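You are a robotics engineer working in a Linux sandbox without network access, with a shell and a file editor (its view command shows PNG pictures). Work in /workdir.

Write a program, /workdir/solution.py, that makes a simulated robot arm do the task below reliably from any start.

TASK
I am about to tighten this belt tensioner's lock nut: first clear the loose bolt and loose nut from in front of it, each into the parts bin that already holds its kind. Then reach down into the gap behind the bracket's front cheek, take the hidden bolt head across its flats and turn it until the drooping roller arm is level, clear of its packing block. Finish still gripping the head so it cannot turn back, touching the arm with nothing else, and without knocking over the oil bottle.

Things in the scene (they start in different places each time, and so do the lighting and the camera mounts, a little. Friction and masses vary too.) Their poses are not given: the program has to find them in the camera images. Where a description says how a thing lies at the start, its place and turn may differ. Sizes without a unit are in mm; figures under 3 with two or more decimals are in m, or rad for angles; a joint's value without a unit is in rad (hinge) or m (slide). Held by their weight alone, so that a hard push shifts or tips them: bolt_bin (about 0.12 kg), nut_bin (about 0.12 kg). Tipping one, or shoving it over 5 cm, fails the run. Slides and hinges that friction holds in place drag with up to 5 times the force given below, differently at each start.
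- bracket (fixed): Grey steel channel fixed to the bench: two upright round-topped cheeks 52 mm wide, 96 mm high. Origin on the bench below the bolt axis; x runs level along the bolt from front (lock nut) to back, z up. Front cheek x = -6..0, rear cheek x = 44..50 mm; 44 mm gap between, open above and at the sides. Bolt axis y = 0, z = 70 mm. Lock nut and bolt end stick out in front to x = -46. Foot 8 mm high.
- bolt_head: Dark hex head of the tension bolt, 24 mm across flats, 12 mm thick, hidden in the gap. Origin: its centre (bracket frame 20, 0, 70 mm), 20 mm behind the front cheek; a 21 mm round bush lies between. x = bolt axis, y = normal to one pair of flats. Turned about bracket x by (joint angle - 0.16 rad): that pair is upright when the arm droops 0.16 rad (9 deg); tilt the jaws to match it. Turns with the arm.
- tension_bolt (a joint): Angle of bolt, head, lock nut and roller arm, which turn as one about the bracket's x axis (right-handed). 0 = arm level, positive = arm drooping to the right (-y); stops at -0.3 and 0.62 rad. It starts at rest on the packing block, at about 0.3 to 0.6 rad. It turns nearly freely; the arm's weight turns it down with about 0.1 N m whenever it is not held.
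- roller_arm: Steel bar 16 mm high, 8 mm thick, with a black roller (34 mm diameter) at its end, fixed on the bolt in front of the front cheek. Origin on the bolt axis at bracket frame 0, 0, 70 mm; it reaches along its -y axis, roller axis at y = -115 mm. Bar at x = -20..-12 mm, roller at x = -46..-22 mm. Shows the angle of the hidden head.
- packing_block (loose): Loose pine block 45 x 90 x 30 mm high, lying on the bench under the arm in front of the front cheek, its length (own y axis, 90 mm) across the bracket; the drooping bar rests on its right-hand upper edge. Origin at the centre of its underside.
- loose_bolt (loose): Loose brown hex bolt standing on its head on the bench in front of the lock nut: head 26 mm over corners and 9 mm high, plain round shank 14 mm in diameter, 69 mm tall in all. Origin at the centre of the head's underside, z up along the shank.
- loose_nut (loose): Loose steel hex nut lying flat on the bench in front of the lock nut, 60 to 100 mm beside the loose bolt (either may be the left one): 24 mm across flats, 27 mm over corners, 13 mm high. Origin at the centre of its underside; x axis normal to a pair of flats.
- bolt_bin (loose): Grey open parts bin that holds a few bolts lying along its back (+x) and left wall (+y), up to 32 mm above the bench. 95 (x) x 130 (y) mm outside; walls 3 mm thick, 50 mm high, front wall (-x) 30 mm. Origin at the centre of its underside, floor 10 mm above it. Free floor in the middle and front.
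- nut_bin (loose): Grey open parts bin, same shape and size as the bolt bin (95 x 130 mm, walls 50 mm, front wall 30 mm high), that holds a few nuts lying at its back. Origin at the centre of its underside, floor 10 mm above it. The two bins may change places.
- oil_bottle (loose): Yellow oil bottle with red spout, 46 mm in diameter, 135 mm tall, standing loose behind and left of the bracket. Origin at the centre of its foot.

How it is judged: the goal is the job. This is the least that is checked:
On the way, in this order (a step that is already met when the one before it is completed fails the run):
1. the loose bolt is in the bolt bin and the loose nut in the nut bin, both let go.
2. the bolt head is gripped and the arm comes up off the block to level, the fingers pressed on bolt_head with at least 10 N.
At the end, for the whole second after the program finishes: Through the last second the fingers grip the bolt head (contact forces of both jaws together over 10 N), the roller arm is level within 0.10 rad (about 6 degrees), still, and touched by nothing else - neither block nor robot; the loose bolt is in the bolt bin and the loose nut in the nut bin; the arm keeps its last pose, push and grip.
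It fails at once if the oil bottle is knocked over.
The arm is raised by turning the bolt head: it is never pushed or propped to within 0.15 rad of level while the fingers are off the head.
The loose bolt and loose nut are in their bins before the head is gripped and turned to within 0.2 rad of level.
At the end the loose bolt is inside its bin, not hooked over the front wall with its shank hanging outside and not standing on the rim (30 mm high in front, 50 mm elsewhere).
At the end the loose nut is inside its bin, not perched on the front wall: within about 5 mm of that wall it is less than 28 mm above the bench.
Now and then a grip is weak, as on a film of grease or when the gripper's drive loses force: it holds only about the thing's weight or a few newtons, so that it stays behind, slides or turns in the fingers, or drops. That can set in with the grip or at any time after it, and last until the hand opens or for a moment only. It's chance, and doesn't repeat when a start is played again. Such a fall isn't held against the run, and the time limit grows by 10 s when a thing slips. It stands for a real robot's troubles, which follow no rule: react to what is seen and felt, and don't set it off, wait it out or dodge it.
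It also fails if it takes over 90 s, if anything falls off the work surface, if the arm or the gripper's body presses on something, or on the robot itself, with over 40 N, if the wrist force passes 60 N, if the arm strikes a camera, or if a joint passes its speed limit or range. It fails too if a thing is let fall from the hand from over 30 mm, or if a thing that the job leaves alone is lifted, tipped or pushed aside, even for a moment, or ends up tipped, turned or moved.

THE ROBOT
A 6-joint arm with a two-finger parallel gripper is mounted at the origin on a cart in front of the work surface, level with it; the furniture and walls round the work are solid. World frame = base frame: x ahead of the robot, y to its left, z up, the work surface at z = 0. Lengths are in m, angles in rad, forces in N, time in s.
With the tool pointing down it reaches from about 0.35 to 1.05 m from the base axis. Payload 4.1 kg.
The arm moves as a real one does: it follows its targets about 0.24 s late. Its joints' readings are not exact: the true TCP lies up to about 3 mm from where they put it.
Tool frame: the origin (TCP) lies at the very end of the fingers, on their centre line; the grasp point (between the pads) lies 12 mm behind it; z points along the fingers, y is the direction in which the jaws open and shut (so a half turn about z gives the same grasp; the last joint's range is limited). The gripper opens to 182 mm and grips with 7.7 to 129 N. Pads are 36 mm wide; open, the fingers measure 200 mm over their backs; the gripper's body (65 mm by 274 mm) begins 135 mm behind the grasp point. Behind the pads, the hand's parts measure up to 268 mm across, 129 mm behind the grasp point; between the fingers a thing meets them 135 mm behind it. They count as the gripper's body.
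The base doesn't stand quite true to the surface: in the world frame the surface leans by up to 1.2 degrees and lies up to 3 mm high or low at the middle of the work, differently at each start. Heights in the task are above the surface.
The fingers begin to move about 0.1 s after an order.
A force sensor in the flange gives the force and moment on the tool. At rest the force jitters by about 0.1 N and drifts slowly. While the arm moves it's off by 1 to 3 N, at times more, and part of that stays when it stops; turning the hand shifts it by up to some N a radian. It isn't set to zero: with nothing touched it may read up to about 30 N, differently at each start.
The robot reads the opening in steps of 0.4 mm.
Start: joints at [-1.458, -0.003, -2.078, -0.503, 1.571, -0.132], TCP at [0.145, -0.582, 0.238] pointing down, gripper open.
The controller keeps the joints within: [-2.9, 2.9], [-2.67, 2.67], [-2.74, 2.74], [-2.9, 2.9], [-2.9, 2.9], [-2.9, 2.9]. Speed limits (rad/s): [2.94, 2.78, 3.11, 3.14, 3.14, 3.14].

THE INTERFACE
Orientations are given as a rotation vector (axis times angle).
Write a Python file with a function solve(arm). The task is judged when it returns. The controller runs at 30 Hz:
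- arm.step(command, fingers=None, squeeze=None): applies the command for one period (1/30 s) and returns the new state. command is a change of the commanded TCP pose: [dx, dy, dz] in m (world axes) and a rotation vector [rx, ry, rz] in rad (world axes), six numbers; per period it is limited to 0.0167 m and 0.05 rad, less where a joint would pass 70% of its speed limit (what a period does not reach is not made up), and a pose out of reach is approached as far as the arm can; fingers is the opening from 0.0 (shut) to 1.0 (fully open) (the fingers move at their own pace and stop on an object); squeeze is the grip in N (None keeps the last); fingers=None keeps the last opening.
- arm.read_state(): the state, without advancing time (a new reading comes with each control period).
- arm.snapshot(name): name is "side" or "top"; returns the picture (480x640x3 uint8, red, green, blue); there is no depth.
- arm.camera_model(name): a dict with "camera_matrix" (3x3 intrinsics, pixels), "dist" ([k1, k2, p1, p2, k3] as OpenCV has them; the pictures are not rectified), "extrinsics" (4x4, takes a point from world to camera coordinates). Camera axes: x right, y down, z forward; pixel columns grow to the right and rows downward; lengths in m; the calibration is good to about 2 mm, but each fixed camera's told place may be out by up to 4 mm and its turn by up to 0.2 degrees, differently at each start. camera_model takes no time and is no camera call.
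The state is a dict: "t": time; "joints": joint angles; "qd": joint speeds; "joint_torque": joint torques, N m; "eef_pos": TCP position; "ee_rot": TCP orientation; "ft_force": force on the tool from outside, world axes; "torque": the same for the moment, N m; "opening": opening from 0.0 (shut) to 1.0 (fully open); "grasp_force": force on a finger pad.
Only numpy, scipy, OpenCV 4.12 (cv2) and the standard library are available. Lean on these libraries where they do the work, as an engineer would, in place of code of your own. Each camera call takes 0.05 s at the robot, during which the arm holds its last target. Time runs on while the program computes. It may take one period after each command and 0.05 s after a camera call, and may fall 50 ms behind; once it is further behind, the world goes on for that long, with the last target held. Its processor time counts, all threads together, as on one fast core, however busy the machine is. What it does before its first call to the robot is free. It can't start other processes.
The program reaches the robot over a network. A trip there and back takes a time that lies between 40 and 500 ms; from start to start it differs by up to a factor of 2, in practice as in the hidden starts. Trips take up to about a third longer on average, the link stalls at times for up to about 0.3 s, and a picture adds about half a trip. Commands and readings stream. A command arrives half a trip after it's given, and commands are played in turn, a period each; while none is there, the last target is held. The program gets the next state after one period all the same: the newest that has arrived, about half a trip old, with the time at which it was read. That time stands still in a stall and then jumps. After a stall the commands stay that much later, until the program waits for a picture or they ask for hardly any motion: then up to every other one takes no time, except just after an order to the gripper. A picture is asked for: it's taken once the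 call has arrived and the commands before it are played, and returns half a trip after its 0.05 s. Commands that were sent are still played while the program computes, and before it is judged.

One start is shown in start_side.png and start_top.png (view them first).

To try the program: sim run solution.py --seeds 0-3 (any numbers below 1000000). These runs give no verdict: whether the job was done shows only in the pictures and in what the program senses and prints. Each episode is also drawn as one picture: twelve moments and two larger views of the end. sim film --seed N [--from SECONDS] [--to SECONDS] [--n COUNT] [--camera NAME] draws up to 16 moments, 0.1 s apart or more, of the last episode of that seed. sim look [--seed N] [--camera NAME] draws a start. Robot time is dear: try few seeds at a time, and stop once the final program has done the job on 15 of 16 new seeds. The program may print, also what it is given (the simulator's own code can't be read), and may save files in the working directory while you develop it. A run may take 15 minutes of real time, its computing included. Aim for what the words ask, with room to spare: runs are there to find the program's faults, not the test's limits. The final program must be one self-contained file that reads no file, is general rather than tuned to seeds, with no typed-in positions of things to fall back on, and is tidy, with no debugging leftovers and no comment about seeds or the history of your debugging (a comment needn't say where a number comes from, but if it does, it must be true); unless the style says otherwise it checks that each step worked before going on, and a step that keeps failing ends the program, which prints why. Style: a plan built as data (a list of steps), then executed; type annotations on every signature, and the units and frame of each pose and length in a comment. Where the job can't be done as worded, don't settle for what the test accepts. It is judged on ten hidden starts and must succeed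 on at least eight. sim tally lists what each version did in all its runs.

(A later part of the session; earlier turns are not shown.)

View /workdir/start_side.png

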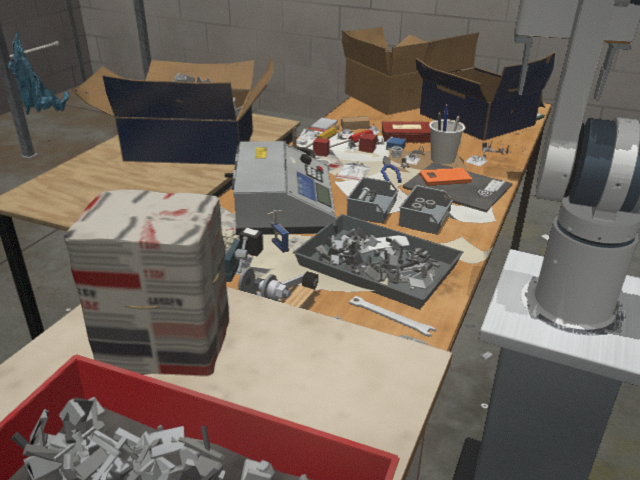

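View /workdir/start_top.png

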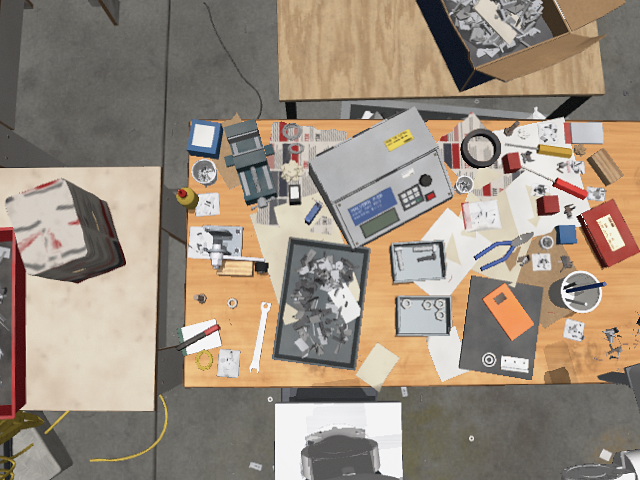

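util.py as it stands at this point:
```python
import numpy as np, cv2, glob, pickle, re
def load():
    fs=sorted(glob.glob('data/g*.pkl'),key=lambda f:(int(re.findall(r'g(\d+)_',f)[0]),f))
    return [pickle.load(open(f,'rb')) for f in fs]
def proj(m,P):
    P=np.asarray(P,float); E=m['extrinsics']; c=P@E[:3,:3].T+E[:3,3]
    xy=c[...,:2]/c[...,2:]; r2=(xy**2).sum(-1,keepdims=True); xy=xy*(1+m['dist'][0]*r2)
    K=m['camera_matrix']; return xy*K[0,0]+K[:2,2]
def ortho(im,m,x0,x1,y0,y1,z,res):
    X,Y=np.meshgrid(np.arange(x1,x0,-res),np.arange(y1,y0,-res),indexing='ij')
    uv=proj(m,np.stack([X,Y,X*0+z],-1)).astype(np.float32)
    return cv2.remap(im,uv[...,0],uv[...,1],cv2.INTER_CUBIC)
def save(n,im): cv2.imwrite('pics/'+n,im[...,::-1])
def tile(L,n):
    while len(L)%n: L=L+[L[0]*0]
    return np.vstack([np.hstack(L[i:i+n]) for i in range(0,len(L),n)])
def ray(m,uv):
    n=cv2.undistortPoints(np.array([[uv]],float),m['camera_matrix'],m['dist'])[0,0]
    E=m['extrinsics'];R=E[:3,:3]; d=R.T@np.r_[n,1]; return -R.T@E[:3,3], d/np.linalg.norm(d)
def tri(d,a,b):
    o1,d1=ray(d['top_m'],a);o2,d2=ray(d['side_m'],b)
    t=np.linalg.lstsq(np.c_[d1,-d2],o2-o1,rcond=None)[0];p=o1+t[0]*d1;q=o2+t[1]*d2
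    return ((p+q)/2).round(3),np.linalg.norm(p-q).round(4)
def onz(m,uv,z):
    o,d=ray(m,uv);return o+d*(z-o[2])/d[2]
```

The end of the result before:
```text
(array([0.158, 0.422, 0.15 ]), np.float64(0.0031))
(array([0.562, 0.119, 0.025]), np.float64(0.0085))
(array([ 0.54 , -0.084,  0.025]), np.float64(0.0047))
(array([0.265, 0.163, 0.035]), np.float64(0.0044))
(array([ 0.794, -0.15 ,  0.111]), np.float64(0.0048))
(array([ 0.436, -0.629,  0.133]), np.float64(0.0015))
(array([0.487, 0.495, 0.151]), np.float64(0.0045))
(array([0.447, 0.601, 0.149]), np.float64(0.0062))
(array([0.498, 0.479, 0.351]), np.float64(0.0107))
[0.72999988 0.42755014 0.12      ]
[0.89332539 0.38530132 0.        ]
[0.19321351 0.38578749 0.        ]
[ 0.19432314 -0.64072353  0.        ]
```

```bash
cd /workdir; python3 -c "
from util import *
D=load()
L=[];M=[]
for d in D[:12]:
  im=(d['top'][0]/2+d['top'][1]/2).astype('float32')
  c=(im[...,0]-im[...,2])/(im[...,0]+im[...,2]+10)
  o=ortho(c,d['top_m'],0.32,0.66,0.15,0.40,0,0.0008)
  L.append(cv2.applyColorMap(np.clip((o+0.1)*400,0,255).astype('uint8'),cv2.COLORMAP_TURBO)[...,::-1])
  print(ortho(im,d['top_m'],0.45,0.46,0.22,0.23,0,0.002).mean((0,1)),ortho(c,d['top_m'],0.45,0.46,0.22,0.23,0,0.002).mean())
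save('a.png',tile(L,6))
"
```

View /workdir/pics/a.png

```text
[192.47047 142.11902  92.13921] 0.34065783
[185.2509  139.41936  92.84279] 0.32080472
[188.60992 141.51463  95.27073] 0.31763116
[194.71013  144.9087    94.902336] 0.33318397
[221.84227 164.5683  107.5204 ] 0.3370428
[219.49646 165.5859  108.86114] 0.32718733
[213.24721 160.93678 110.71904] 0.30703026
[203.70514 151.89691 100.45203] 0.32869527
[105.55881   87.53315   70.248955] 0.18546656
[219.62563 160.38496 103.51859] 0.3486768
[186.8856  139.61208  95.99399] 0.31037056
[123.80563  93.10917  62.82142] 0.31026274
```

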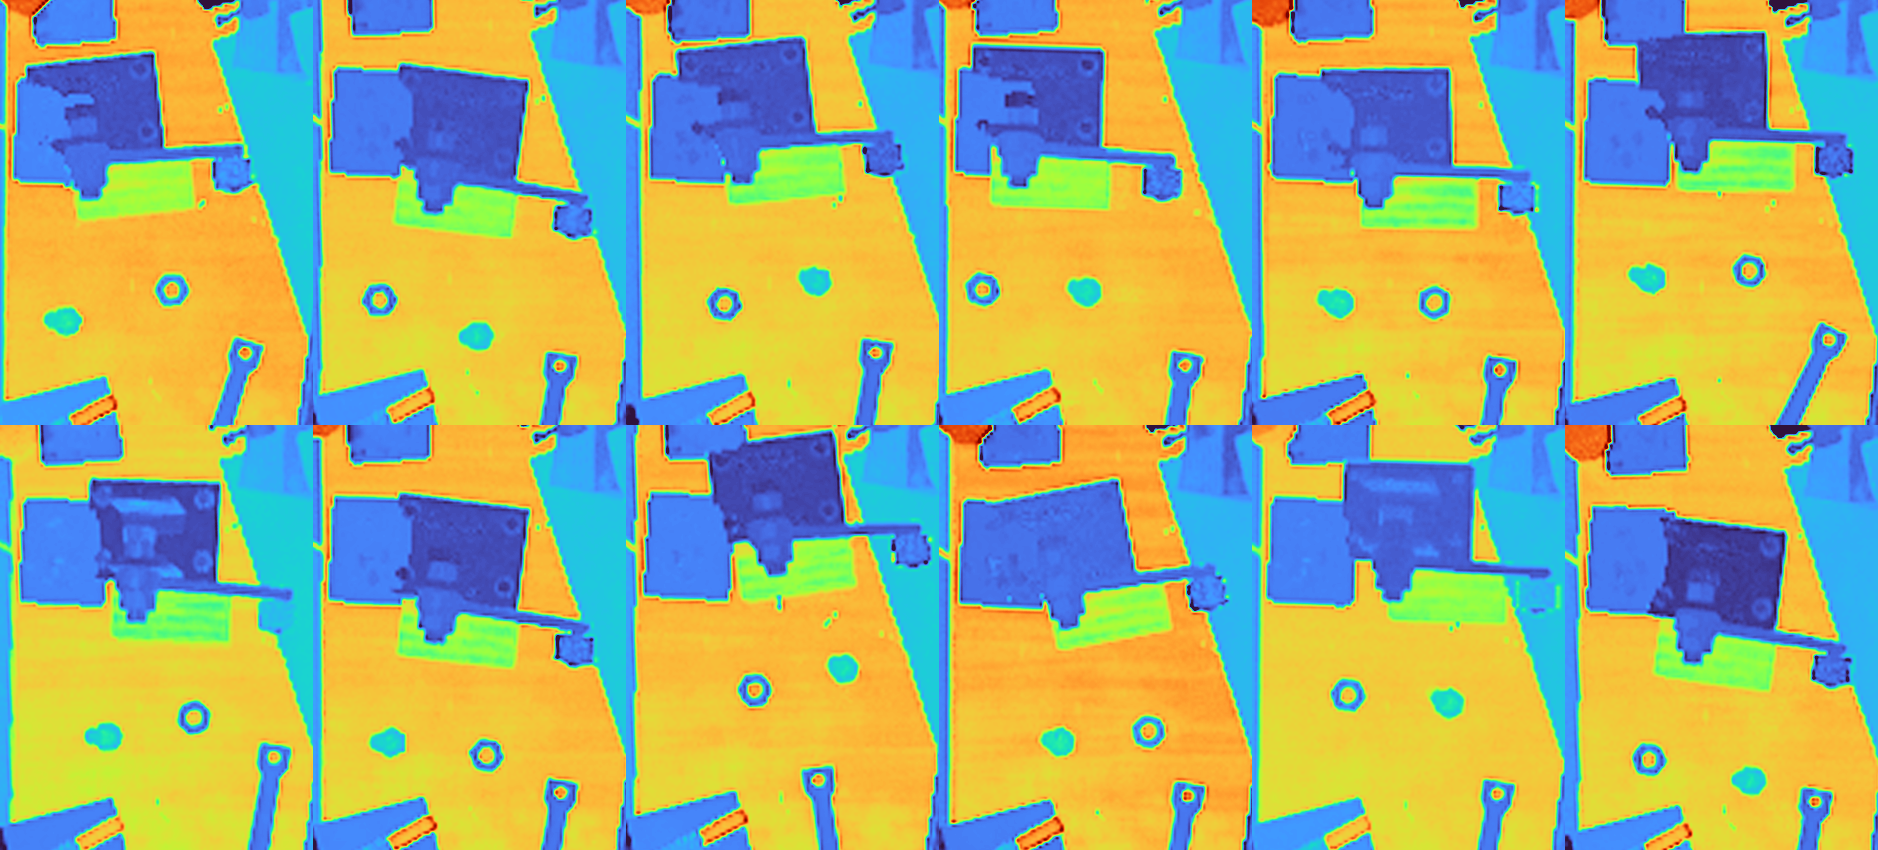

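```bash
cd /workdir; cat > vis.py <<'E'
from __future__ import annotations

from dataclasses import dataclass
from typing import Any, Callable

import cv2
import numpy as np
from scipy import ndimage, optimize
from scipy.spatial.transform import Rotation

Array = np.ndarray
MM = 1e-3

AXIS_Z = 70 * MM
ROLLER_REACH = 115 * MM


class Failure(Exception):
    """A step did not work; the message says why."""


def rot_x(angle: float) -> Array:
    c, s = np.cos(angle), np.sin(angle)
    return np.array([[1, 0, 0], [0, c, -s], [0, s, c]])


def rot_z(angle: float) -> Array:
    c, s = np.cos(angle), np.sin(angle)
    return np.array([[c, -s, 0], [s, c, 0], [0, 0, 1]])


def box(x: tuple[float, float], y: tuple[float, float], z: tuple[float, float]) -> Array:
    return MM * np.array([[a, b, c] for a in x for b in y for c in z], float)


def prism(axis: str, radius: float, ends: tuple[float, float], sides: int = 16, phase: float = 0.0) -> Array:
    a = phase + np.arange(sides) * 2 * np.pi / sides
    p = np.array([[radius * np.cos(t), radius * np.sin(t), e] for t in a for e in ends])
    return MM * (p if axis == "z" else p[:, [2, 0, 1]])


class View:
    def __init__(self, image: Array, model: dict[str, Array]) -> None:
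        self.image = image.astype(np.float32)
        self.matrix, self.dist = np.array(model["camera_matrix"]), np.array(model["dist"])
        extrinsics = np.array(model["extrinsics"])
        self.rot, self.shift = extrinsics[:3, :3], extrinsics[:3, 3]
        self.centre = -self.rot.T @ self.shift
        red, blue = self.image[..., 0], self.image[..., 2]
        self.warmth = (red - blue) / (red + blue + 10)
        self.light = np.log(self.image.mean(axis=2) + 20)

    def project(self, points: Array) -> Array:
        local = points @ self.rot.T + self.shift
        xy = local[..., :2] / local[..., 2:]
        r2 = (xy ** 2).sum(axis=-1, keepdims=True)
        xy = xy * (1 + r2 * (self.dist[0] + r2 * self.dist[1]))
        return xy * np.diag(self.matrix)[:2] + self.matrix[:2, 2]

    def locate(self, pixel: Array, height: float) -> Array:
        xy = cv2.undistortPoints(np.array([[pixel]], float), self.matrix, self.dist)[0, 0]
        ray = self.rot.T @ np.append(xy, 1.0)
        return self.centre + ray * (height - self.centre[2]) / ray[2]

    def outline(self, solid: Array) -> Array:
        return cv2.convexHull(self.project(solid).astype(np.float32))[:, 0].astype(float)

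    def edge_steps(self, channel: Array, solid: Array, samples: int = 64) -> Array:
        hull = self.outline(solid)
        edges = np.roll(hull, -1, axis=0) - hull
        lengths = np.linalg.norm(edges, axis=1) + 1e-9
        ends = np.cumsum(lengths)
        along = (np.arange(samples) + 0.5) * ends[-1] / samples
        k = np.searchsorted(ends, along)
        tangent = edges[k] / lengths[k, None]
        points = hull[k] + tangent * (along - ends[k] + lengths[k])[:, None]
        out = 0.7 * tangent[:, ::-1] * [1, -1]
        both = np.concatenate([points + out, points - out])
        values = ndimage.map_coordinates(channel, both.T[::-1], order=1, mode="nearest")
        return (values[:samples] - values[samples:]) * ends[-1] / samples


def blur(channel: Array, sigma: float) -> Array:
    return cv2.GaussianBlur(channel, (0, 0), sigma)


def maximise(score: Callable[[Array], float], start: Array, steps: Array, calls: int = 150) -> tuple[Array, float]:
    n = len(start)
    best = optimize.minimize(lambda u: -score(start + u * steps), np.zeros(n), method="Nelder-Mead",
                             options={"initial_simplex": np.vstack([np.zeros(n), np.eye(n)]),
                                      "xatol": 0.03, "fatol": np.inf, "maxfev": calls})
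    return start + best.x * steps, -best.fun
E
cat > t1.py <<'E'
from util import *
from vis import *
import time
D=load()
dims=dict(fx0=-12,fx1=66,fy=50,fz=4,hub=17,hubx=-22,nutx=-38,end=8,bar=123,ry=17)
def parts(p,q):
    x,y,yaw,th=p; R=rot_z(yaw); o=np.array([x,y,0]); A=R@rot_x(th); c=o+[0,0,AXIS_Z]
    g=[box((q['fx0'],q['fx1']),(-q['fy'],q['fy']),(0,q['fz']))@R.T+o]
    g+=[s@A.T+c for s in (box((-20,-12),(-q['bar'],0),(-8,8)),prism('x',q['hub'],(q['hubx'],-6)),prism('x',13.9,(q['nutx'],-22),6,np.pi/6-.16),prism('x',q['end'],(-46,-30),8))]
    k=[s@A.T+c for s in (prism('x',17,(-46,-22))+[0,-.115,0],prism('x',13.9,(14,26),6,np.pi/6-.16))]
    return g,k
def sc(v,W,L,p,q):
    g,k=parts(p,q)
    return 3*sum(v.edge_steps(W,s).sum() for s in g)+sum(v.edge_steps(L,s).sum() for s in k)
V=[View(d['top'][0],d['top_m']) for d in D]
P=[];M=[]
for v in V:
    t=time.time()
    dark=blur(v.light,2.5); 
    u0,v0=v.project(np.array([.5,.22,.02])).astype(int); sub=dark[v0-25:v0+25,u0-25:u0+20]; j,i=np.unravel_index(sub.argmin(),sub.shape)
    r=v.locate([u0-25+i,v0-25+j],0.025)
    W,L=blur(v.warmth,1.5),blur(v.light,1.5)
    def st(yaw):
        return np.r_[(r-rot_z(yaw)@[-.034,-.115*np.cos(.42),0])[:2],yaw,.42]
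    p=max((st(y) for y in np.arange(-.4,.41,.04)),key=lambda p:sc(v,W,L,p,dims))
    p,_=maximise(lambda p:sc(v,W,L,p,dims),p,np.array([.003,.003,.03,.06]))
    W,L=blur(v.warmth,.7),blur(v.light,.7);M.append((W,L))
    p,s=maximise(lambda p:sc(v,W,L,p,dims),p,np.array([.001,.001,.01,.03]))
    print(p.round(4),s,time.time()-t);P.append(p)
ks=['fx0','fx1','fy','hub','hubx','nutx','end','bar']
for it in range(4):
    for k in ks:
        dims[k]=max(dims[k]+np.arange(-5,5.1,.5),key=lambda a:sum(sc(v,*m,p,{**dims,k:a}) for v,m,p in zip(V,M,P)))
    P=[maximise(lambda p:sc(v,*m,p,dims),p,np.array([.001,.001,.01,.03]))[0] for v,m,p in zip(V,M,P)]
    print(dims)
print(np.round(P,4))
def draw(v,S,c,w=(50,40),f=5):
    u,vv=v.project(c).astype(int);o=np.array([u-w[0],vv-w[1]])
    im=cv2.resize(v.image[o[1]:o[1]+2*w[1],o[0]:o[0]+2*w[0]].astype('uint8'),None,fx=f,fy=f,interpolation=cv2.INTER_CUBIC)
    for s in S: cv2.polylines(im,[np.round(((v.outline(s)-o+.5)*f-.5)*16).astype(np.int32)],True,(0,255,0),1,cv2.LINE_AA,4)
    return im
save('a.png',tile([draw(v,sum(parts(p,dims),[]),np.r_[p[0],p[1]-.035,.04],(45,32)) for v,p in zip(V,P)],4))
save('b.png',tile([draw(View(d['side'][0],d['side_m']),sum(parts(p,dims),[])[1:],np.r_[p[0],p[1]-.035,.04],(48,32)) for d,p in zip(D,P)],4))
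E
python3 t1.py
```

View /workdir/pics/a.png

View /workdir/pics/b.png

```text
[0.5441 0.3194 0.0966 0.451 ] 106.28461581411096 0.1464536190032959
[ 0.5314  0.2865 -0.1444  0.4959] 100.44878677086982 0.14505910873413086
[0.5519 0.2986 0.13   0.4721] 98.88737815156145 0.15930867195129395
[ 0.5497  0.3207 -0.0327  0.4716] 100.5470758186469 0.16211652755737305
[0.5344 0.2901 0.0075 0.4441] 108.90148583976018 0.13936209678649902
[0.563  0.2885 0.0093 0.4323] 109.23168840406112 0.12256336212158203
[ 0.546   0.2771 -0.057   0.4622] 90.24870479991209 0.11821222305297852
[ 0.5263  0.2856 -0.1233  0.5073] 107.7173153994736 0.12408614158630371
[0.5799 0.2753 0.121  0.4909] 104.64005773047013 0.12799930572509766
[0.5374 0.2929 0.1907 0.4447] 112.40035874488129 0.1342308521270752
[ 0.5603  0.2748 -0.045   0.3854] 93.22851617991961 0.15985727310180664
[ 0.5124  0.2808 -0.1524  0.5044] 103.0546119363288 0.11339282989501953
{'fx0': np.float64(-16.0), 'fx1': np.float64(71.0), 'fy': np.float64(50.5), 'fz': 4, 'hub': np.float64(22.0), 'hubx': np.float64(-22.0), 'nutx': np.float64(-43.0), 'end': np.float64(13.0), 'bar': np.float64(123.0), 'ry': 17}
{'fx0': np.float64(-16.0), 'fx1': np.float64(71.5), 'fy': np.float64(51.0), 'fz': 4, 'hub': np.float64(27.0), 'hubx': np.float64(-20.0), 'nutx': np.float64(-46.0), 'end': np.float64(13.5), 'bar': np.float64(123.5), 'ry': 17}
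{'fx0': np.float64(-16.0), 'fx1': np.float64(71.5), 'fy': np.float64(51.5), 'fz': 4, 'hub': np.float64(32.0), 'hubx': np.float64(-20.5), 'nutx': np.float64(-45.5), 'end': np.float64(13.5), 'bar': np.float64(123.5), 'ry': 17}
{'fx0': np.float64(-16.0), 'fx1': np.float64(71.5), 'fy': np.float64(51.5), 'fz': 4, 'hub': np.float64(37.0), 'hubx': np.float64(-20.0), 'nutx': np.float64(-45.5), 'end': np.float64(13.5), 'bar': np.float64(123.5), 'ry': 17}
[[ 0.5424  0.3197  0.1178  0.4599]
 [ 0.5308  0.2876 -0.134   0.4869]
 [ 0.5535  0.2998  0.114   0.4453]
 [ 0.5501  0.3214 -0.0315  0.4704]
 [ 0.5333  0.2905  0.0252  0.4543]
 [ 0.5627  0.2887  0.0187  0.4377]
 [ 0.5441  0.2778 -0.035   0.4635]
 [ 0.5272  0.2869 -0.1307  0.4724]
 [ 0.5794  0.2758  0.124   0.4781]
 [ 0.5372  0.2939  0.1931  0.4324]
 [ 0.5596  0.2754 -0.0316  0.3901]
 [ 0.5099  0.2818 -0.1252  0.5059]]
```

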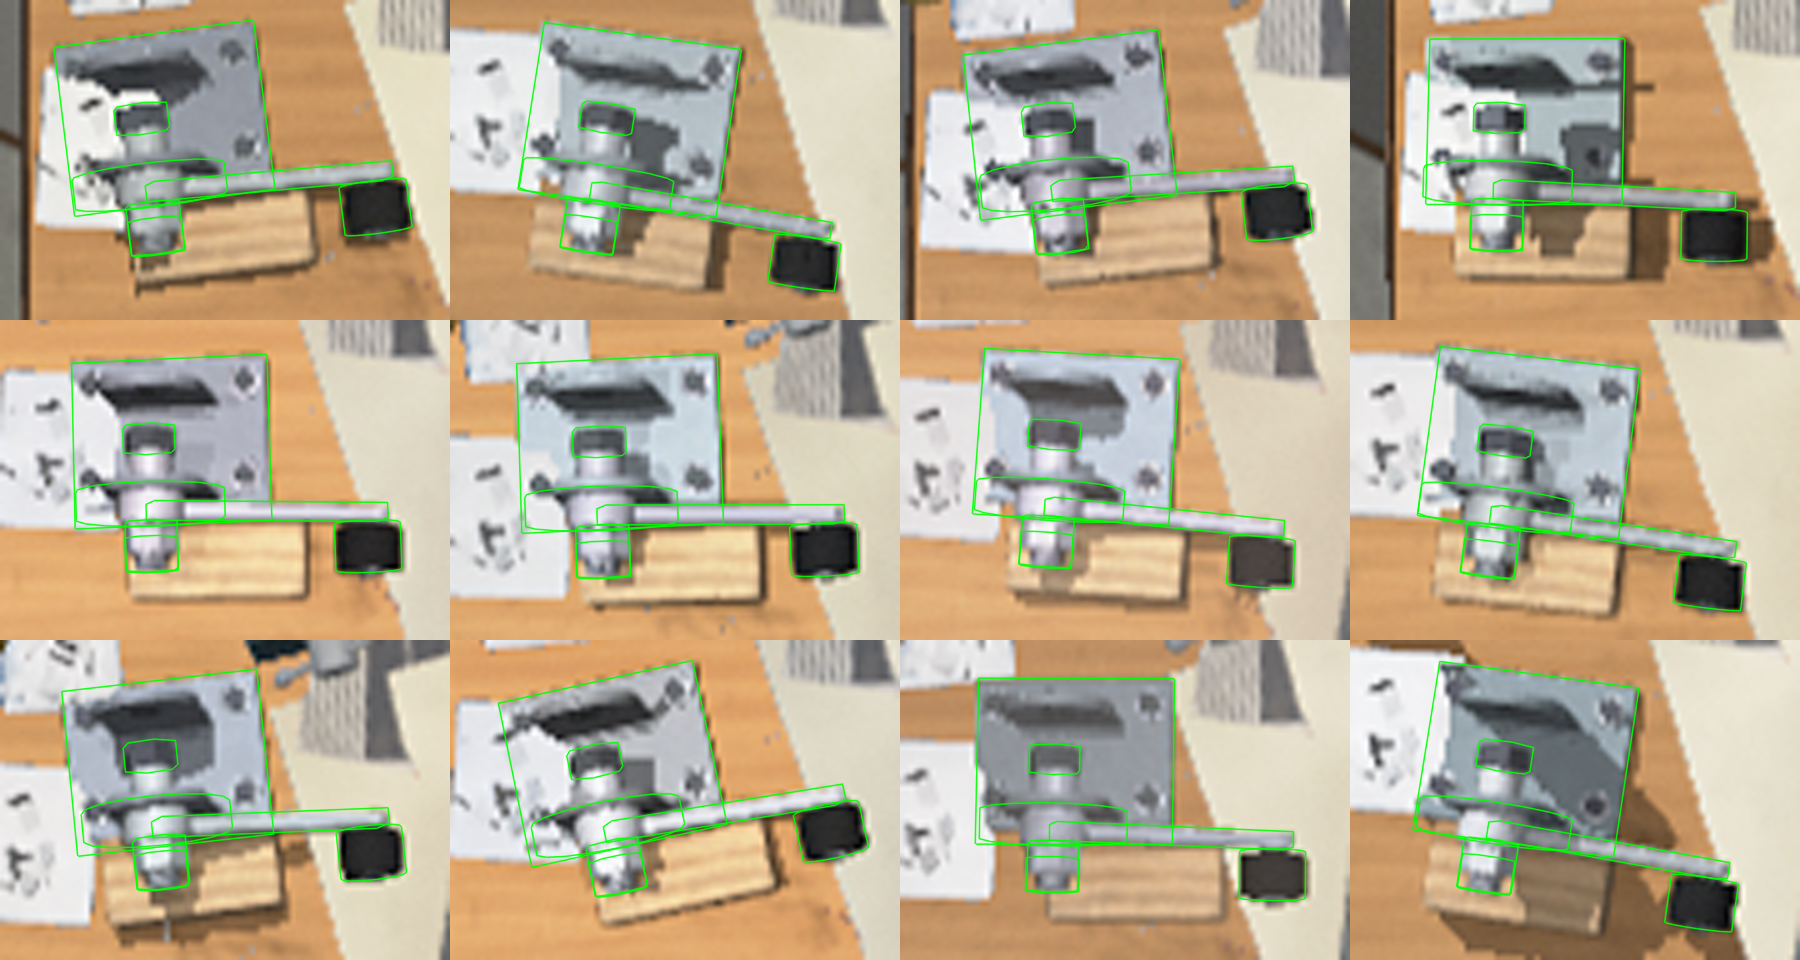

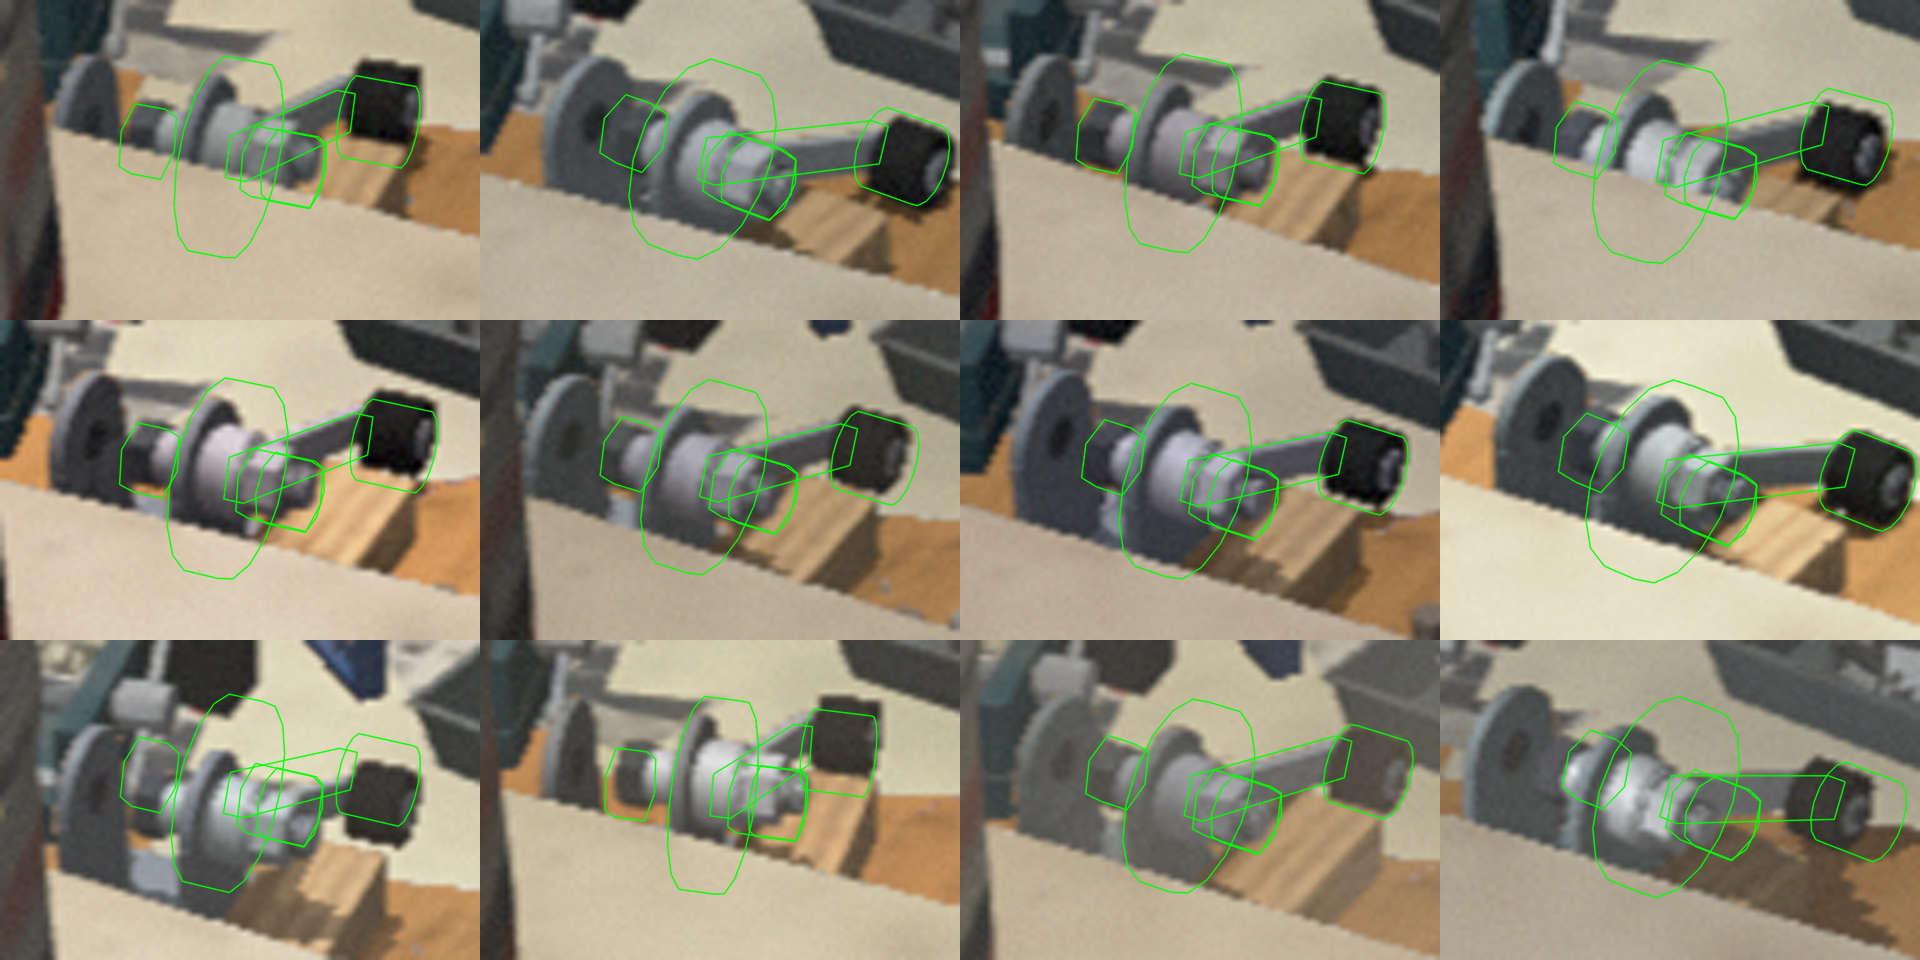

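```bash
cd /workdir; cat > exp1.py <<'E'
import numpy as np, pickle
from scipy.spatial.transform import Rotation as Ro
def Rz(a): return Ro.from_rotvec([0,0,a])
DOWN=Ro.from_rotvec([np.pi,0,0])
class R:
    def __init__(s,arm):
        s.arm=arm; s.st=arm.read_state(); s.p=s.st['eef_pos'].copy(); s.r=Ro.from_rotvec(s.st['ee_rot']); s.log=[]; s.tag=''
    def step(s,p,r,f=None,q=None):
        s.st=s.arm.step(np.r_[p-s.p,(r*s.r.inv()).as_rotvec()],f,q); s.p=np.array(p);s.r=r
        s.log.append((s.tag,s.p.copy(),dict(s.st)))
    def move(s,p,r,T,f=None):
        p0,r0=s.p,s.r; w=(r*r0.inv()).as_rotvec(); n=int(T*30)
        for i in range(1,n+1):
            u=i/n;u=u*u*(3-2*u); s.step(p0+u*(np.array(p)-p0),Ro.from_rotvec(u*w)*r0,f)
    def wait(s,T,f=None,q=None):
        for i in range(int(T*30)): s.step(s.p,s.r,f,q)
def solve(arm):
    r=R(arm); b=np.array([.5308,.2876,0]); yaw=-.134
    r.tag='go'
    r.move([.42,-.25,.27],Rz(-.3)*DOWN,1.6,0.1); r.move([.45,.29,.13],Rz(np.pi/2+yaw)*DOWN,2); r.move([.445,.29,.02],r.r,1.2);r.wait(1)
    r.tag='touch';f0=r.st['ft_force']
    while (r.st['ft_force']-f0)[2]<3 and r.p[2]>-.02: r.step(r.p-[0,0,.003/30],r.r)
    r.wait(1.2); r.tag='up'; r.move(r.p+[0,0,.12],r.r,1.2,0.)
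    g=b+Rz(yaw).apply([.022,0,0])
    r.move(g+[0,0,.1],r.r,1);r.wait(1)
    r.tag='head';f0=r.st['ft_force']
    while (r.st['ft_force']-f0)[2]<3 and r.p[2]>.06: r.step(r.p-[0,0,.005/30],r.r)
    r.wait(1); r.move(r.st['eef_pos']+[0,0,.003],r.r,.3);r.wait(1)
    r.tag='spread'; r.wait(2,40/182,8); r.wait(1,0.)
    r.move(r.p+Rz(yaw).apply([.004,0,0]),r.r,.3);r.wait(.7); r.wait(2,40/182,8); r.wait(1,0.)
    pickle.dump(r.log,open('log.pkl','wb'))
E
sim run exp1.py --seeds 0; cat > pl.py <<'E'
import pickle,numpy as np,sys
np.set_printoptions(suppress=True,linewidth=200,precision=2)
L=pickle.load(open('log.pkl','rb'));f0=L[0][2]['ft_force']
for i,(t,p,s) in enumerate(L):
    if i%(4 if t in('spread',) else 7)==0: print(i,t,round(s['t'],2),p*1e3,(s['eef_pos']-p)*1e3,s['ft_force']-f0,round(s['opening']*182,1),round(s['grasp_force'],1))
E
python3 pl.py
```

```text
seed 0: ran (29.01 s)
  peaks (forces smoothed over 0.04 s; joint_speed as a share of its limit): {'wrist_N': 53.48, 'joint_speed': 0.31}
seed 0 drawn, picture: /workdir/pics/film_13_0.png
1 run
0 go 0.0 [ 145.16 -581.35  237.81] [-0.35 -0.43 -0.04] [0. 0. 0.] 182.1 0.0
7 go 0.23 [ 165.19 -557.2   240.15] [-20.38 -24.57  -2.39] [ 0.25 -0.06 -0.26] 170.2 0.0
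14 go 0.46 [ 208.63 -504.83  245.24] [-51.91 -63.7   -4.09] [-1.75 -1.49 -0.01] 113.7 0.0
21 go 0.69 [ 265.24 -436.58  251.87] [-70.18 -86.52  -6.37] [-2.89 -0.25 -0.17] 55.3 0.0
28 go 0.93 [ 324.78 -364.8   258.85] [-77.13 -96.42  -6.74] [-2.53 -0.88 -1.45] 19.1 0.0
35 go 1.16 [ 377.   -301.84  264.96] [-70.73 -89.78  -5.82] [-2.7  -0.27 -0.05] 18.3 0.0
42 go 1.39 [ 411.66 -260.05  269.02] [-51.54 -66.39  -3.68] [-3.64  0.37 -0.2 ] 18.3 0.0
49 go 1.62 [ 420.1  -248.24  269.54] [-23.63 -26.39  -4.84] [-3.67  0.37  0.77] 18.3 0.0
56 go 1.86 [ 421.82 -217.19  261.5 ] [ -7.2  -34.42   7.58] [-4.07 -2.29  0.25] 18.3 0.0
63 go 2.09 [ 425.26 -155.28  245.44] [ -2.88 -75.79  21.52] [-4.28 -3.27  0.54] 18.3 0.0
70 go 2.33 [429.85 -72.78 224.06] [  -5.3  -105.74   28.03] [-5.18 -2.59  0.53] 18.3 0.0
77 go 2.56 [435.  20. 200.] [  -5.01 -124.49   33.34] [-5.83 -4.15  0.76] 18.3 0.0
84 go 2.79 [440.15 112.79 175.94] [  -3.31 -129.38   37.5 ] [-5.28 -4.81 -0.69] 18.3 0.0
91 go 3.02 [444.74 195.28 154.56] [  -2.13 -119.58   35.21] [-5.62 -7.83  1.84] 18.3 0.0
98 go 3.26 [448.18 257.19 138.51] [ -8.42 -96.43  22.07] [-4.52 -6.77 -0.57] 18.3 0.0
105 go 3.49 [449.9  288.24 130.46] [ -7.16 -58.3   12.27] [-4.25 -6.75 -0.93] 18.3 0.0
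112 go 3.73 [449.74 290.   124.22] [ -5.13 -17.02   7.42] [-4.85 -7.92 -0.58] 18.3 0.0
119 go 3.96 [448.7  290.   101.48] [ 0.7  -3.09 26.79] [-4.28 -8.54  0.05] 18.3 0.0
126 go 4.19 [447.29 290.    70.42] [ 7.92  1.22 44.87] [-3.1  -9.04  0.84] 18.3 0.0
133 go 4.42 [445.94 290.    40.75] [ 7.33  1.15 45.26] [-3.84 -8.38  0.28] 18.3 0.0
140 go 4.66 [445.1  290.    22.16] [ 6.51  1.04 33.06] [-3.27 -8.92 -0.18] 18.3 0.0
147 go 4.89 [445. 290.  20.] [ 4.54  0.58 11.6 ] [-3.12 -8.27 -0.17] 18.3 0.0
154 go 5.12 [445. 290.  20.] [ 1.32 -0.43  2.59] [-4.11 -8.73 -0.17] 18.3 0.0
161 go 5.36 [445. 290.  20.] [ 0.92 -0.46  1.73] [-3.61 -8.46  0.54] 18.3 0.0
168 go 5.59 [445. 290.  20.] [ 0.21 -0.23  1.03] [-3.8  -8.57  0.  ] 18.3 0.0
175 touch 5.83 [445.  290.   19.8] [ 0.05 -0.3   1.  ] [-3.38 -8.65 -0.04] 18.3 0.0
182 touch 6.06 [445.  290.   19.1] [ 0.04 -0.31  1.58] [-3.25 -8.49  0.08] 18.3 0.0
189 touch 6.29 [445.  290.   18.4] [-0.01 -0.33  1.64] [-3.37 -8.79 -0.09] 18.3 0.0
196 touch 6.53 [445.  290.   17.7] [-0.02 -0.33  1.66] [-3.5  -8.61 -0.01] 18.3 0.0
203 touch 6.76 [445. 290.  17.] [-0.02 -0.33  1.66] [-3.6  -8.25  0.32] 18.3 0.0
210 touch 6.99 [445.  290.   16.3] [-0.01 -0.33  1.68] [-3.5  -8.16  0.26] 18.3 0.0
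217 touch 7.22 [445.  290.   15.6] [-0.01 -0.33  1.67] [-3.64 -8.11  0.22] 18.3 0.0
224 touch 7.46 [445.  290.   14.9] [-0.01 -0.33  1.67] [-3.53 -8.53  0.1 ] 18.3 0.0
231 touch 7.69 [445.  290.   14.2] [-0.02 -0.33  1.67] [-2.87 -8.04  0.07] 18.3 0.0
238 touch 7.92 [445.  290.   13.5] [-0.01 -0.33  1.68] [-3.07 -8.17  0.22] 18.3 0.0
245 touch 8.16 [445.  290.   12.8] [-0.02 -0.34  1.67] [-3.2  -8.38  0.24] 18.3 0.0
252 touch 8.39 [445.  290.   12.1] [-0.01 -0.33  1.68] [-3.73 -8.76  0.62] 18.3 0.0
259 touch 8.62 [445.  290.   11.4] [-0.01 -0.33  1.68] [-3.48 -8.87  0.19] 18.3 0.0
266 touch 8.86 [445.  290.   10.7] [-0.02 -0.33  1.67] [-3.54 -8.55  0.15] 18.3 0.0
273 touch 9.09 [445. 290.  10.] [-0.01 -0.33  1.67] [-4.1  -8.74  0.45] 18.3 0.0
280 touch 9.32 [445.  290.    9.3] [-0.01 -0.33  1.67] [-3.67 -8.51  0.54] 18.3 0.0
287 touch 9.56 [445.  290.    8.6] [-0.01 -0.33  1.67] [-3.38 -8.55  0.26] 18.3 0.0
294 touch 9.79 [445.  290.    7.9] [-0.01 -0.33  1.78] [-3.82 -8.88  0.25] 18.3 0.0
301 touch 10.03 [445.  290.    7.2] [-0.01 -0.33  1.82] [-3.88 -8.91  0.01] 18.3 0.0
308 touch 10.26 [445.  290.    6.5] [-0.02 -0.33  1.82] [-3.77 -8.73  0.41] 18.3 0.0
315 touch 10.49 [445.  290.    5.8] [-0.01 -0.33  1.82] [-3.59 -8.7   0.23] 18.3 0.0
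322 touch 10.72 [445.  290.    5.1] [-0.01 -0.33  1.82] [-3.63 -8.81  0.5 ] 18.3 0.0
329 touch 10.96 [445.  290.    4.4] [-0.02 -0.34  1.82] [-3.46 -8.41  0.18] 18.3 0.0
336 touch 11.19 [445. 290.   4.] [ 0.09 -0.28  1.83] [-20.62 -17.23  25.45] 18.3 12.7
343 touch 11.43 [445. 290.   4.] [ 0.11 -0.27  1.78] [-26.72 -20.7   41.6 ] 18.3 20.8
350 touch 11.66 [445. 290.   4.] [ 0.11 -0.27  1.77] [-28.74 -21.64  44.95] 18.3 22.5
357 touch 11.89 [445. 290.   4.] [ 0.11 -0.27  1.77] [-28.59 -21.87  45.09] 18.3 22.7
364 touch 12.12 [445. 290.   4.] [ 0.11 -0.27  1.76] [-28.9  -21.86  45.34] 18.3 22.7
371 up 12.36 [445.   290.     5.07] [ 0.11 -0.27  0.69] [-28.87 -21.85  45.03] 18.3 22.7
378 up 12.59 [445.   290.    22.75] [  0.33  -0.2  -16.89] [-7.96 -7.56 16.27] 5.7 8.2
385 up 12.82 [445.   290.    54.04] [ -2.68  -1.65 -42.44] [-3.37 -8.73 -1.39] 0.4 0.0
392 up 13.06 [445.   290.    88.36] [ -5.53  -2.95 -51.57] [-3.59 -8.55 -0.56] 0.4 0.0
399 up 13.29 [445.   290.   115.11] [ -4.86  -2.64 -45.55] [-3.38 -8.57 -1.03] 0.4 0.0
406 up 13.53 [445.35 289.98 123.92] [ -4.48  -2.29 -24.02] [-3.97 -7.89 -0.26] 0.4 0.0
413 up 13.76 [463.87 289.06 119.79] [-20.88  -0.4   -1.31] [-3.8  -8.65 -0.15] 0.4 0.0
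420 up 13.99 [498.8  287.33 112.  ] [-45.17   5.78  12.21] [-5.17 -7.92  1.62] 0.4 0.0
427 up 14.22 [533.73 285.6  104.21] [-52.69   3.83  10.57] [-3.92 -7.93  0.04] 0.4 0.0
434 up 14.46 [552.25 284.68 100.08] [-35.7    2.07   6.45] [-3.84 -8.84 -0.59] 0.4 0.0
441 up 14.69 [552.6  284.66 100.  ] [-8.87  0.22  1.75] [-3.29 -8.57 -0.4 ] 0.4 0.0
448 up 14.93 [552.6  284.66 100.  ] [-1.46 -0.44  0.95] [-3.58 -8.87 -0.52] 0.4 0.0
455 up 15.16 [552.6  284.66 100.  ] [-0.12 -0.76  1.07] [-4.47 -8.44 -0.16] 0.4 0.0
462 up 15.39 [552.6  284.66 100.  ] [ 0.1  -0.82  0.8 ] [-4.29 -8.76  0.  ] 0.4 0.0
469 head 15.62 [552.6  284.66  99.33] [ 0.17 -0.84  1.41] [-4.04 -8.53 -0.13] 0.4 0.0
476 head 15.86 [552.6  284.66  98.17] [ 0.34 -0.79  2.37] [-4.36 -8.62 -0.11] 0.4 0.0
483 head 16.09 [552.6  284.66  97.  ] [ 0.7  -0.67  2.77] [-4.04 -8.22  0.15] 0.4 0.0
490 head 16.32 [552.6  284.66  95.83] [ 1.16 -0.5   3.17] [-4.36 -8.54  0.37] 0.4 0.0
497 head 16.56 [552.6  284.66  94.67] [ 1.62 -0.33  3.55] [-3.82 -8.55 -0.06] 0.4 0.0
504 head 16.79 [552.6  284.66  93.5 ] [ 2.03 -0.18  4.02] [-3.97 -8.59 -0.57] 0.4 0.0
511 head 17.02 [552.6  284.66  92.33] [ 2.34 -0.07  4.3 ] [-3.62 -8.64  0.84] 0.4 0.0
518 head 17.26 [552.6  284.66  91.17] [ 0.44 -0.75  2.75] [-3.6  -8.67  0.03] 0.4 0.0
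525 head 17.49 [552.6  284.66  90.  ] [ 0.17 -0.44  2.65] [-3.66 -9.   -0.32] 0.4 0.0
532 head 17.73 [552.6  284.66  88.83] [ 0.04 -0.36  2.58] [-4.16 -8.42 -0.44] 0.4 0.0
539 head 17.96 [552.6  284.66  87.67] [ 0.02 -0.37  2.56] [-3.55 -8.42  0.14] 0.4 0.0
546 head 18.19 [552.6  284.66  86.5 ] [ 0.02 -0.37  2.56] [-3.68 -8.73  0.19] 0.4 0.0
553 head 18.43 [552.6  284.66  85.83] [ 0.22 -0.3   2.39] [-10.02 -11.19  11.2 ] 0.4 5.3
560 head 18.66 [552.6  284.66  85.83] [ 0.4  -0.22  2.06] [-20.79 -15.21  26.76] 0.4 13.4
567 head 18.89 [552.6  284.66  85.83] [ 0.43 -0.21  2.01] [-23.01 -15.99  29.98] 0.4 14.8
574 head 19.12 [552.6  284.66  85.83] [ 0.43 -0.21  2.  ] [-23.28 -16.41  30.32] 0.4 15.0
581 head 19.36 [552.62 284.65  86.  ] [ 0.42 -0.2   1.83] [-23.72 -16.25  29.96] 0.4 15.0
588 head 19.59 [553.02 284.46  90.66] [ 0.02 -0.01 -2.82] [-23.49 -16.22  30.23] 0.4 15.0
595 head 19.82 [553.04 284.45  90.83] [ 0.  0. -3.] [-23.52 -16.17  30.29] 0.4 15.0
602 head 20.06 [553.04 284.45  90.83] [-0.29 -0.11 -2.64] [ -7.36 -10.11  12.73] 0.4 6.1
609 head 20.29 [553.04 284.45  90.83] [-0.35 -0.14 -2.6 ] [-5.32 -9.19 10.87] 0.4 5.3
616 head 20.52 [553.04 284.45  90.83] [-0.37 -0.15 -2.6 ] [-4.82 -8.97 10.77] 0.4 5.2
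620 spread 20.66 [553.04 284.45  90.83] [-0.36 -0.14 -2.59] [-4.99 -8.95 10.48] 0.4 5.2
624 spread 20.79 [553.04 284.45  90.83] [-0.36 -0.14 -2.59] [-4.71 -9.16 10.44] 0.4 5.1
628 spread 20.93 [553.04 284.45  90.83] [-0.26 -0.19 -2.54] [  2.53 -10.26   9.06] 14.1 5.8
632 spread 21.06 [553.04 284.45  90.83] [-0.39 -0.15 -2.6 ] [ -8.13 -10.36  14.76] 14.1 9.6
636 spread 21.19 [553.04 284.45  90.83] [-0.39 -0.16 -2.6 ] [ -7.98 -10.31  14.73] 14.1 9.6
640 spread 21.32 [553.04 284.45  90.83] [-0.39 -0.16 -2.6 ] [ -7.96 -10.37  14.43] 14.1 9.6
644 spread 21.46 [553.04 284.45  90.83] [-0.39 -0.15 -2.6 ] [-8.13 -9.96 14.47] 14.1 9.6
648 spread 21.59 [553.04 284.45  90.83] [-0.39 -0.15 -2.59] [ -8.11 -10.42  14.57] 14.1 9.6
652 spread 21.73 [553.04 284.45  90.83] [-0.39 -0.15 -2.6 ] [ -8.01 -10.21  14.85] 14.1 9.6
656 spread 21.86 [553.04 284.45  90.83] [-0.38 -0.15 -2.59] [ -8.14 -10.4   14.64] 14.1 9.6
660 spread 21.99 [553.04 284.45  90.83] [-0.39 -0.16 -2.6 ] [ -8.01 -10.26  14.71] 14.1 9.6
664 spread 22.12 [553.04 284.45  90.83] [-0.38 -0.15 -2.59] [ -8.25 -10.18  14.75] 14.1 9.6
668 spread 22.26 [553.04 284.45  90.83] [-0.39 -0.16 -2.6 ] [ -8.04 -10.1   14.57] 14.1 9.6
672 spread 22.39 [553.04 284.45  90.83] [-0.39 -0.16 -2.6 ] [ -8.17 -10.37  14.63] 14.1 9.6
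676 spread 22.52 [553.04 284.45  90.83] [-0.38 -0.15 -2.59] [ -8.14 -10.15  14.59] 14.1 9.6
680 spread 22.66 [553.04 284.45  90.83] [-0.39 -0.16 -2.59] [ -8.18 -10.14  14.73] 14.1 9.6
684 spread 22.79 [553.04 284.45  90.83] [-0.38 -0.15 -2.59] [ -8.15 -10.08  14.59] 14.1 9.6
688 spread 22.93 [553.04 284.45  90.83] [-0.39 -0.15 -2.6 ] [-7.94 -9.99 14.83] 14.1 9.6
692 spread 23.06 [553.04 284.45  90.83] [-1.05  0.16 -2.8 ] [-20.21 -12.08  20.28] 9.9 9.9
696 spread 23.19 [553.04 284.45  90.83] [-1.13  0.52 -2.73] [-17.55  -8.24  16.65] 1.5 8.3
700 spread 23.32 [553.04 284.45  90.83] [-1.14  0.56 -2.72] [-17.11  -7.9   16.33] 0.4 8.2
704 spread 23.46 [553.04 284.45  90.83] [-1.13  0.56 -2.72] [-16.87  -7.94  16.56] 0.4 8.2
708 spread 23.59 [553.04 284.45  90.83] [-1.14  0.56 -2.73] [-16.73  -7.96  16.5 ] 0.4 8.2
712 spread 23.73 [554.07 284.31  90.83] [-2.16  0.7  -2.72] [-16.96  -7.97  16.37] 0.4 8.2
716 spread 23.86 [556.5  283.99  90.83] [-4.6   1.02 -2.72] [-17.02  -8.04  16.26] 0.4 8.2
720 spread 23.99 [557.   283.92  90.83] [-5.1   1.1  -2.72] [-17.04  -7.91  16.31] 0.4 8.2
724 spread 24.12 [557.   283.92  90.83] [-5.16  1.05 -2.78] [-15.23  -5.74  18.75] 0.4 9.6
728 spread 24.26 [557.   283.92  90.83] [-5.15  1.   -2.84] [-15.72  -3.69  22.3 ] 0.4 11.2
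732 spread 24.39 [557.   283.92  90.83] [-5.06  0.99 -2.78] [-18.49  -4.01  19.45] 0.4 9.6
736 spread 24.52 [557.   283.92  90.83] [-5.06  0.99 -2.78] [-18.68  -4.05  19.38] 0.4 9.6
740 spread 24.66 [557.   283.92  90.83] [-5.05  0.99 -2.78] [-18.59  -3.8   19.1 ] 0.4 9.5
744 spread 24.79 [557.   283.92  90.83] [-5.05  0.99 -2.78] [-18.76  -4.21  19.17] 0.4 9.5
748 spread 24.93 [557.   283.92  90.83] [-4.12  0.61 -2.33] [ -9.24 -12.26   9.52] 14.1 9.4
752 spread 25.06 [557.   283.92  90.83] [-4.26  0.58 -2.4 ] [-16.24  -5.7   13.54] 14.1 8.9
756 spread 25.19 [557.   283.92  90.83] [-4.26  0.57 -2.4 ] [-16.27  -5.44  13.29] 14.1 8.9
760 spread 25.32 [557.   283.92  90.83] [-4.26  0.58 -2.4 ] [-16.36  -5.38  13.39] 14.1 8.9
764 spread 25.46 [557.   283.92  90.83] [-4.25  0.58 -2.4 ] [-16.71  -5.55  13.18] 14.1 8.9
768 spread 25.59 [557.   283.92  90.83] [-4.26  0.57 -2.4 ] [-16.22  -5.48  13.61] 14.1 8.9
772 spread 25.73 [557.   283.92  90.83] [-4.26  0.57 -2.4 ] [-16.37  -5.67  13.55] 14.1 8.9
776 spread 25.86 [557.   283.92  90.83] [-4.26  0.57 -2.4 ] [-16.43  -5.36  13.43] 14.1 8.9
780 spread 25.99 [557.   283.92  90.83] [-4.26  0.57 -2.4 ] [-16.32  -5.68  13.19] 14.1 8.9
784 spread 26.12 [557.   283.92  90.83] [-4.26  0.58 -2.4 ] [-16.29  -5.57  13.28] 14.1 8.9
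788 spread 26.26 [557.   283.92  90.83] [-4.26  0.57 -2.4 ] [-16.26  -5.57  13.43] 14.1 8.9
792 spread 26.39 [557.   283.92  90.83] [-4.26  0.57 -2.4 ] [-16.3   -5.36  13.57] 14.1 8.9
796 spread 26.52 [557.   283.92  90.83] [-4.26  0.58 -2.4 ] [-16.38  -5.43  13.46] 14.1 8.9
800 spread 26.66 [557.   283.92  90.83] [-4.25  0.57 -2.4 ] [-16.3   -5.45  13.59] 14.1 8.9
804 spread 26.79 [557.   283.92  90.83] [-4.26  0.57 -2.4 ] [-16.45  -5.55  13.12] 14.1 8.9
808 spread 26.92 [557.   283.92  90.83] [-4.26  0.58 -2.4 ] [-16.32  -5.67  13.3 ] 14.1 8.9
812 spread 26.92 [557.   283.92  90.83] [-4.26  0.58 -2.4 ] [-16.32  -5.67  13.3 ] 14.1 8.9
816 spread 27.19 [557.   283.92  90.83] [-4.18  0.41 -2.4 ] [-6.91 -8.06  3.82] 0.4 1.9
820 spread 27.32 [557.   283.92  90.83] [-3.52  0.61 -1.87] [-3.15 -8.1  -0.54] 0.4 0.0
824 spread 27.46 [557.   283.92  90.83] [-1.63  0.33 -0.58] [-3.92 -8.4   0.06] 0.4 0.0
828 spread 27.59 [557.   283.92  90.83] [-0.63 -0.23 -0.05] [-3.97 -7.89  0.12] 0.4 0.0
```

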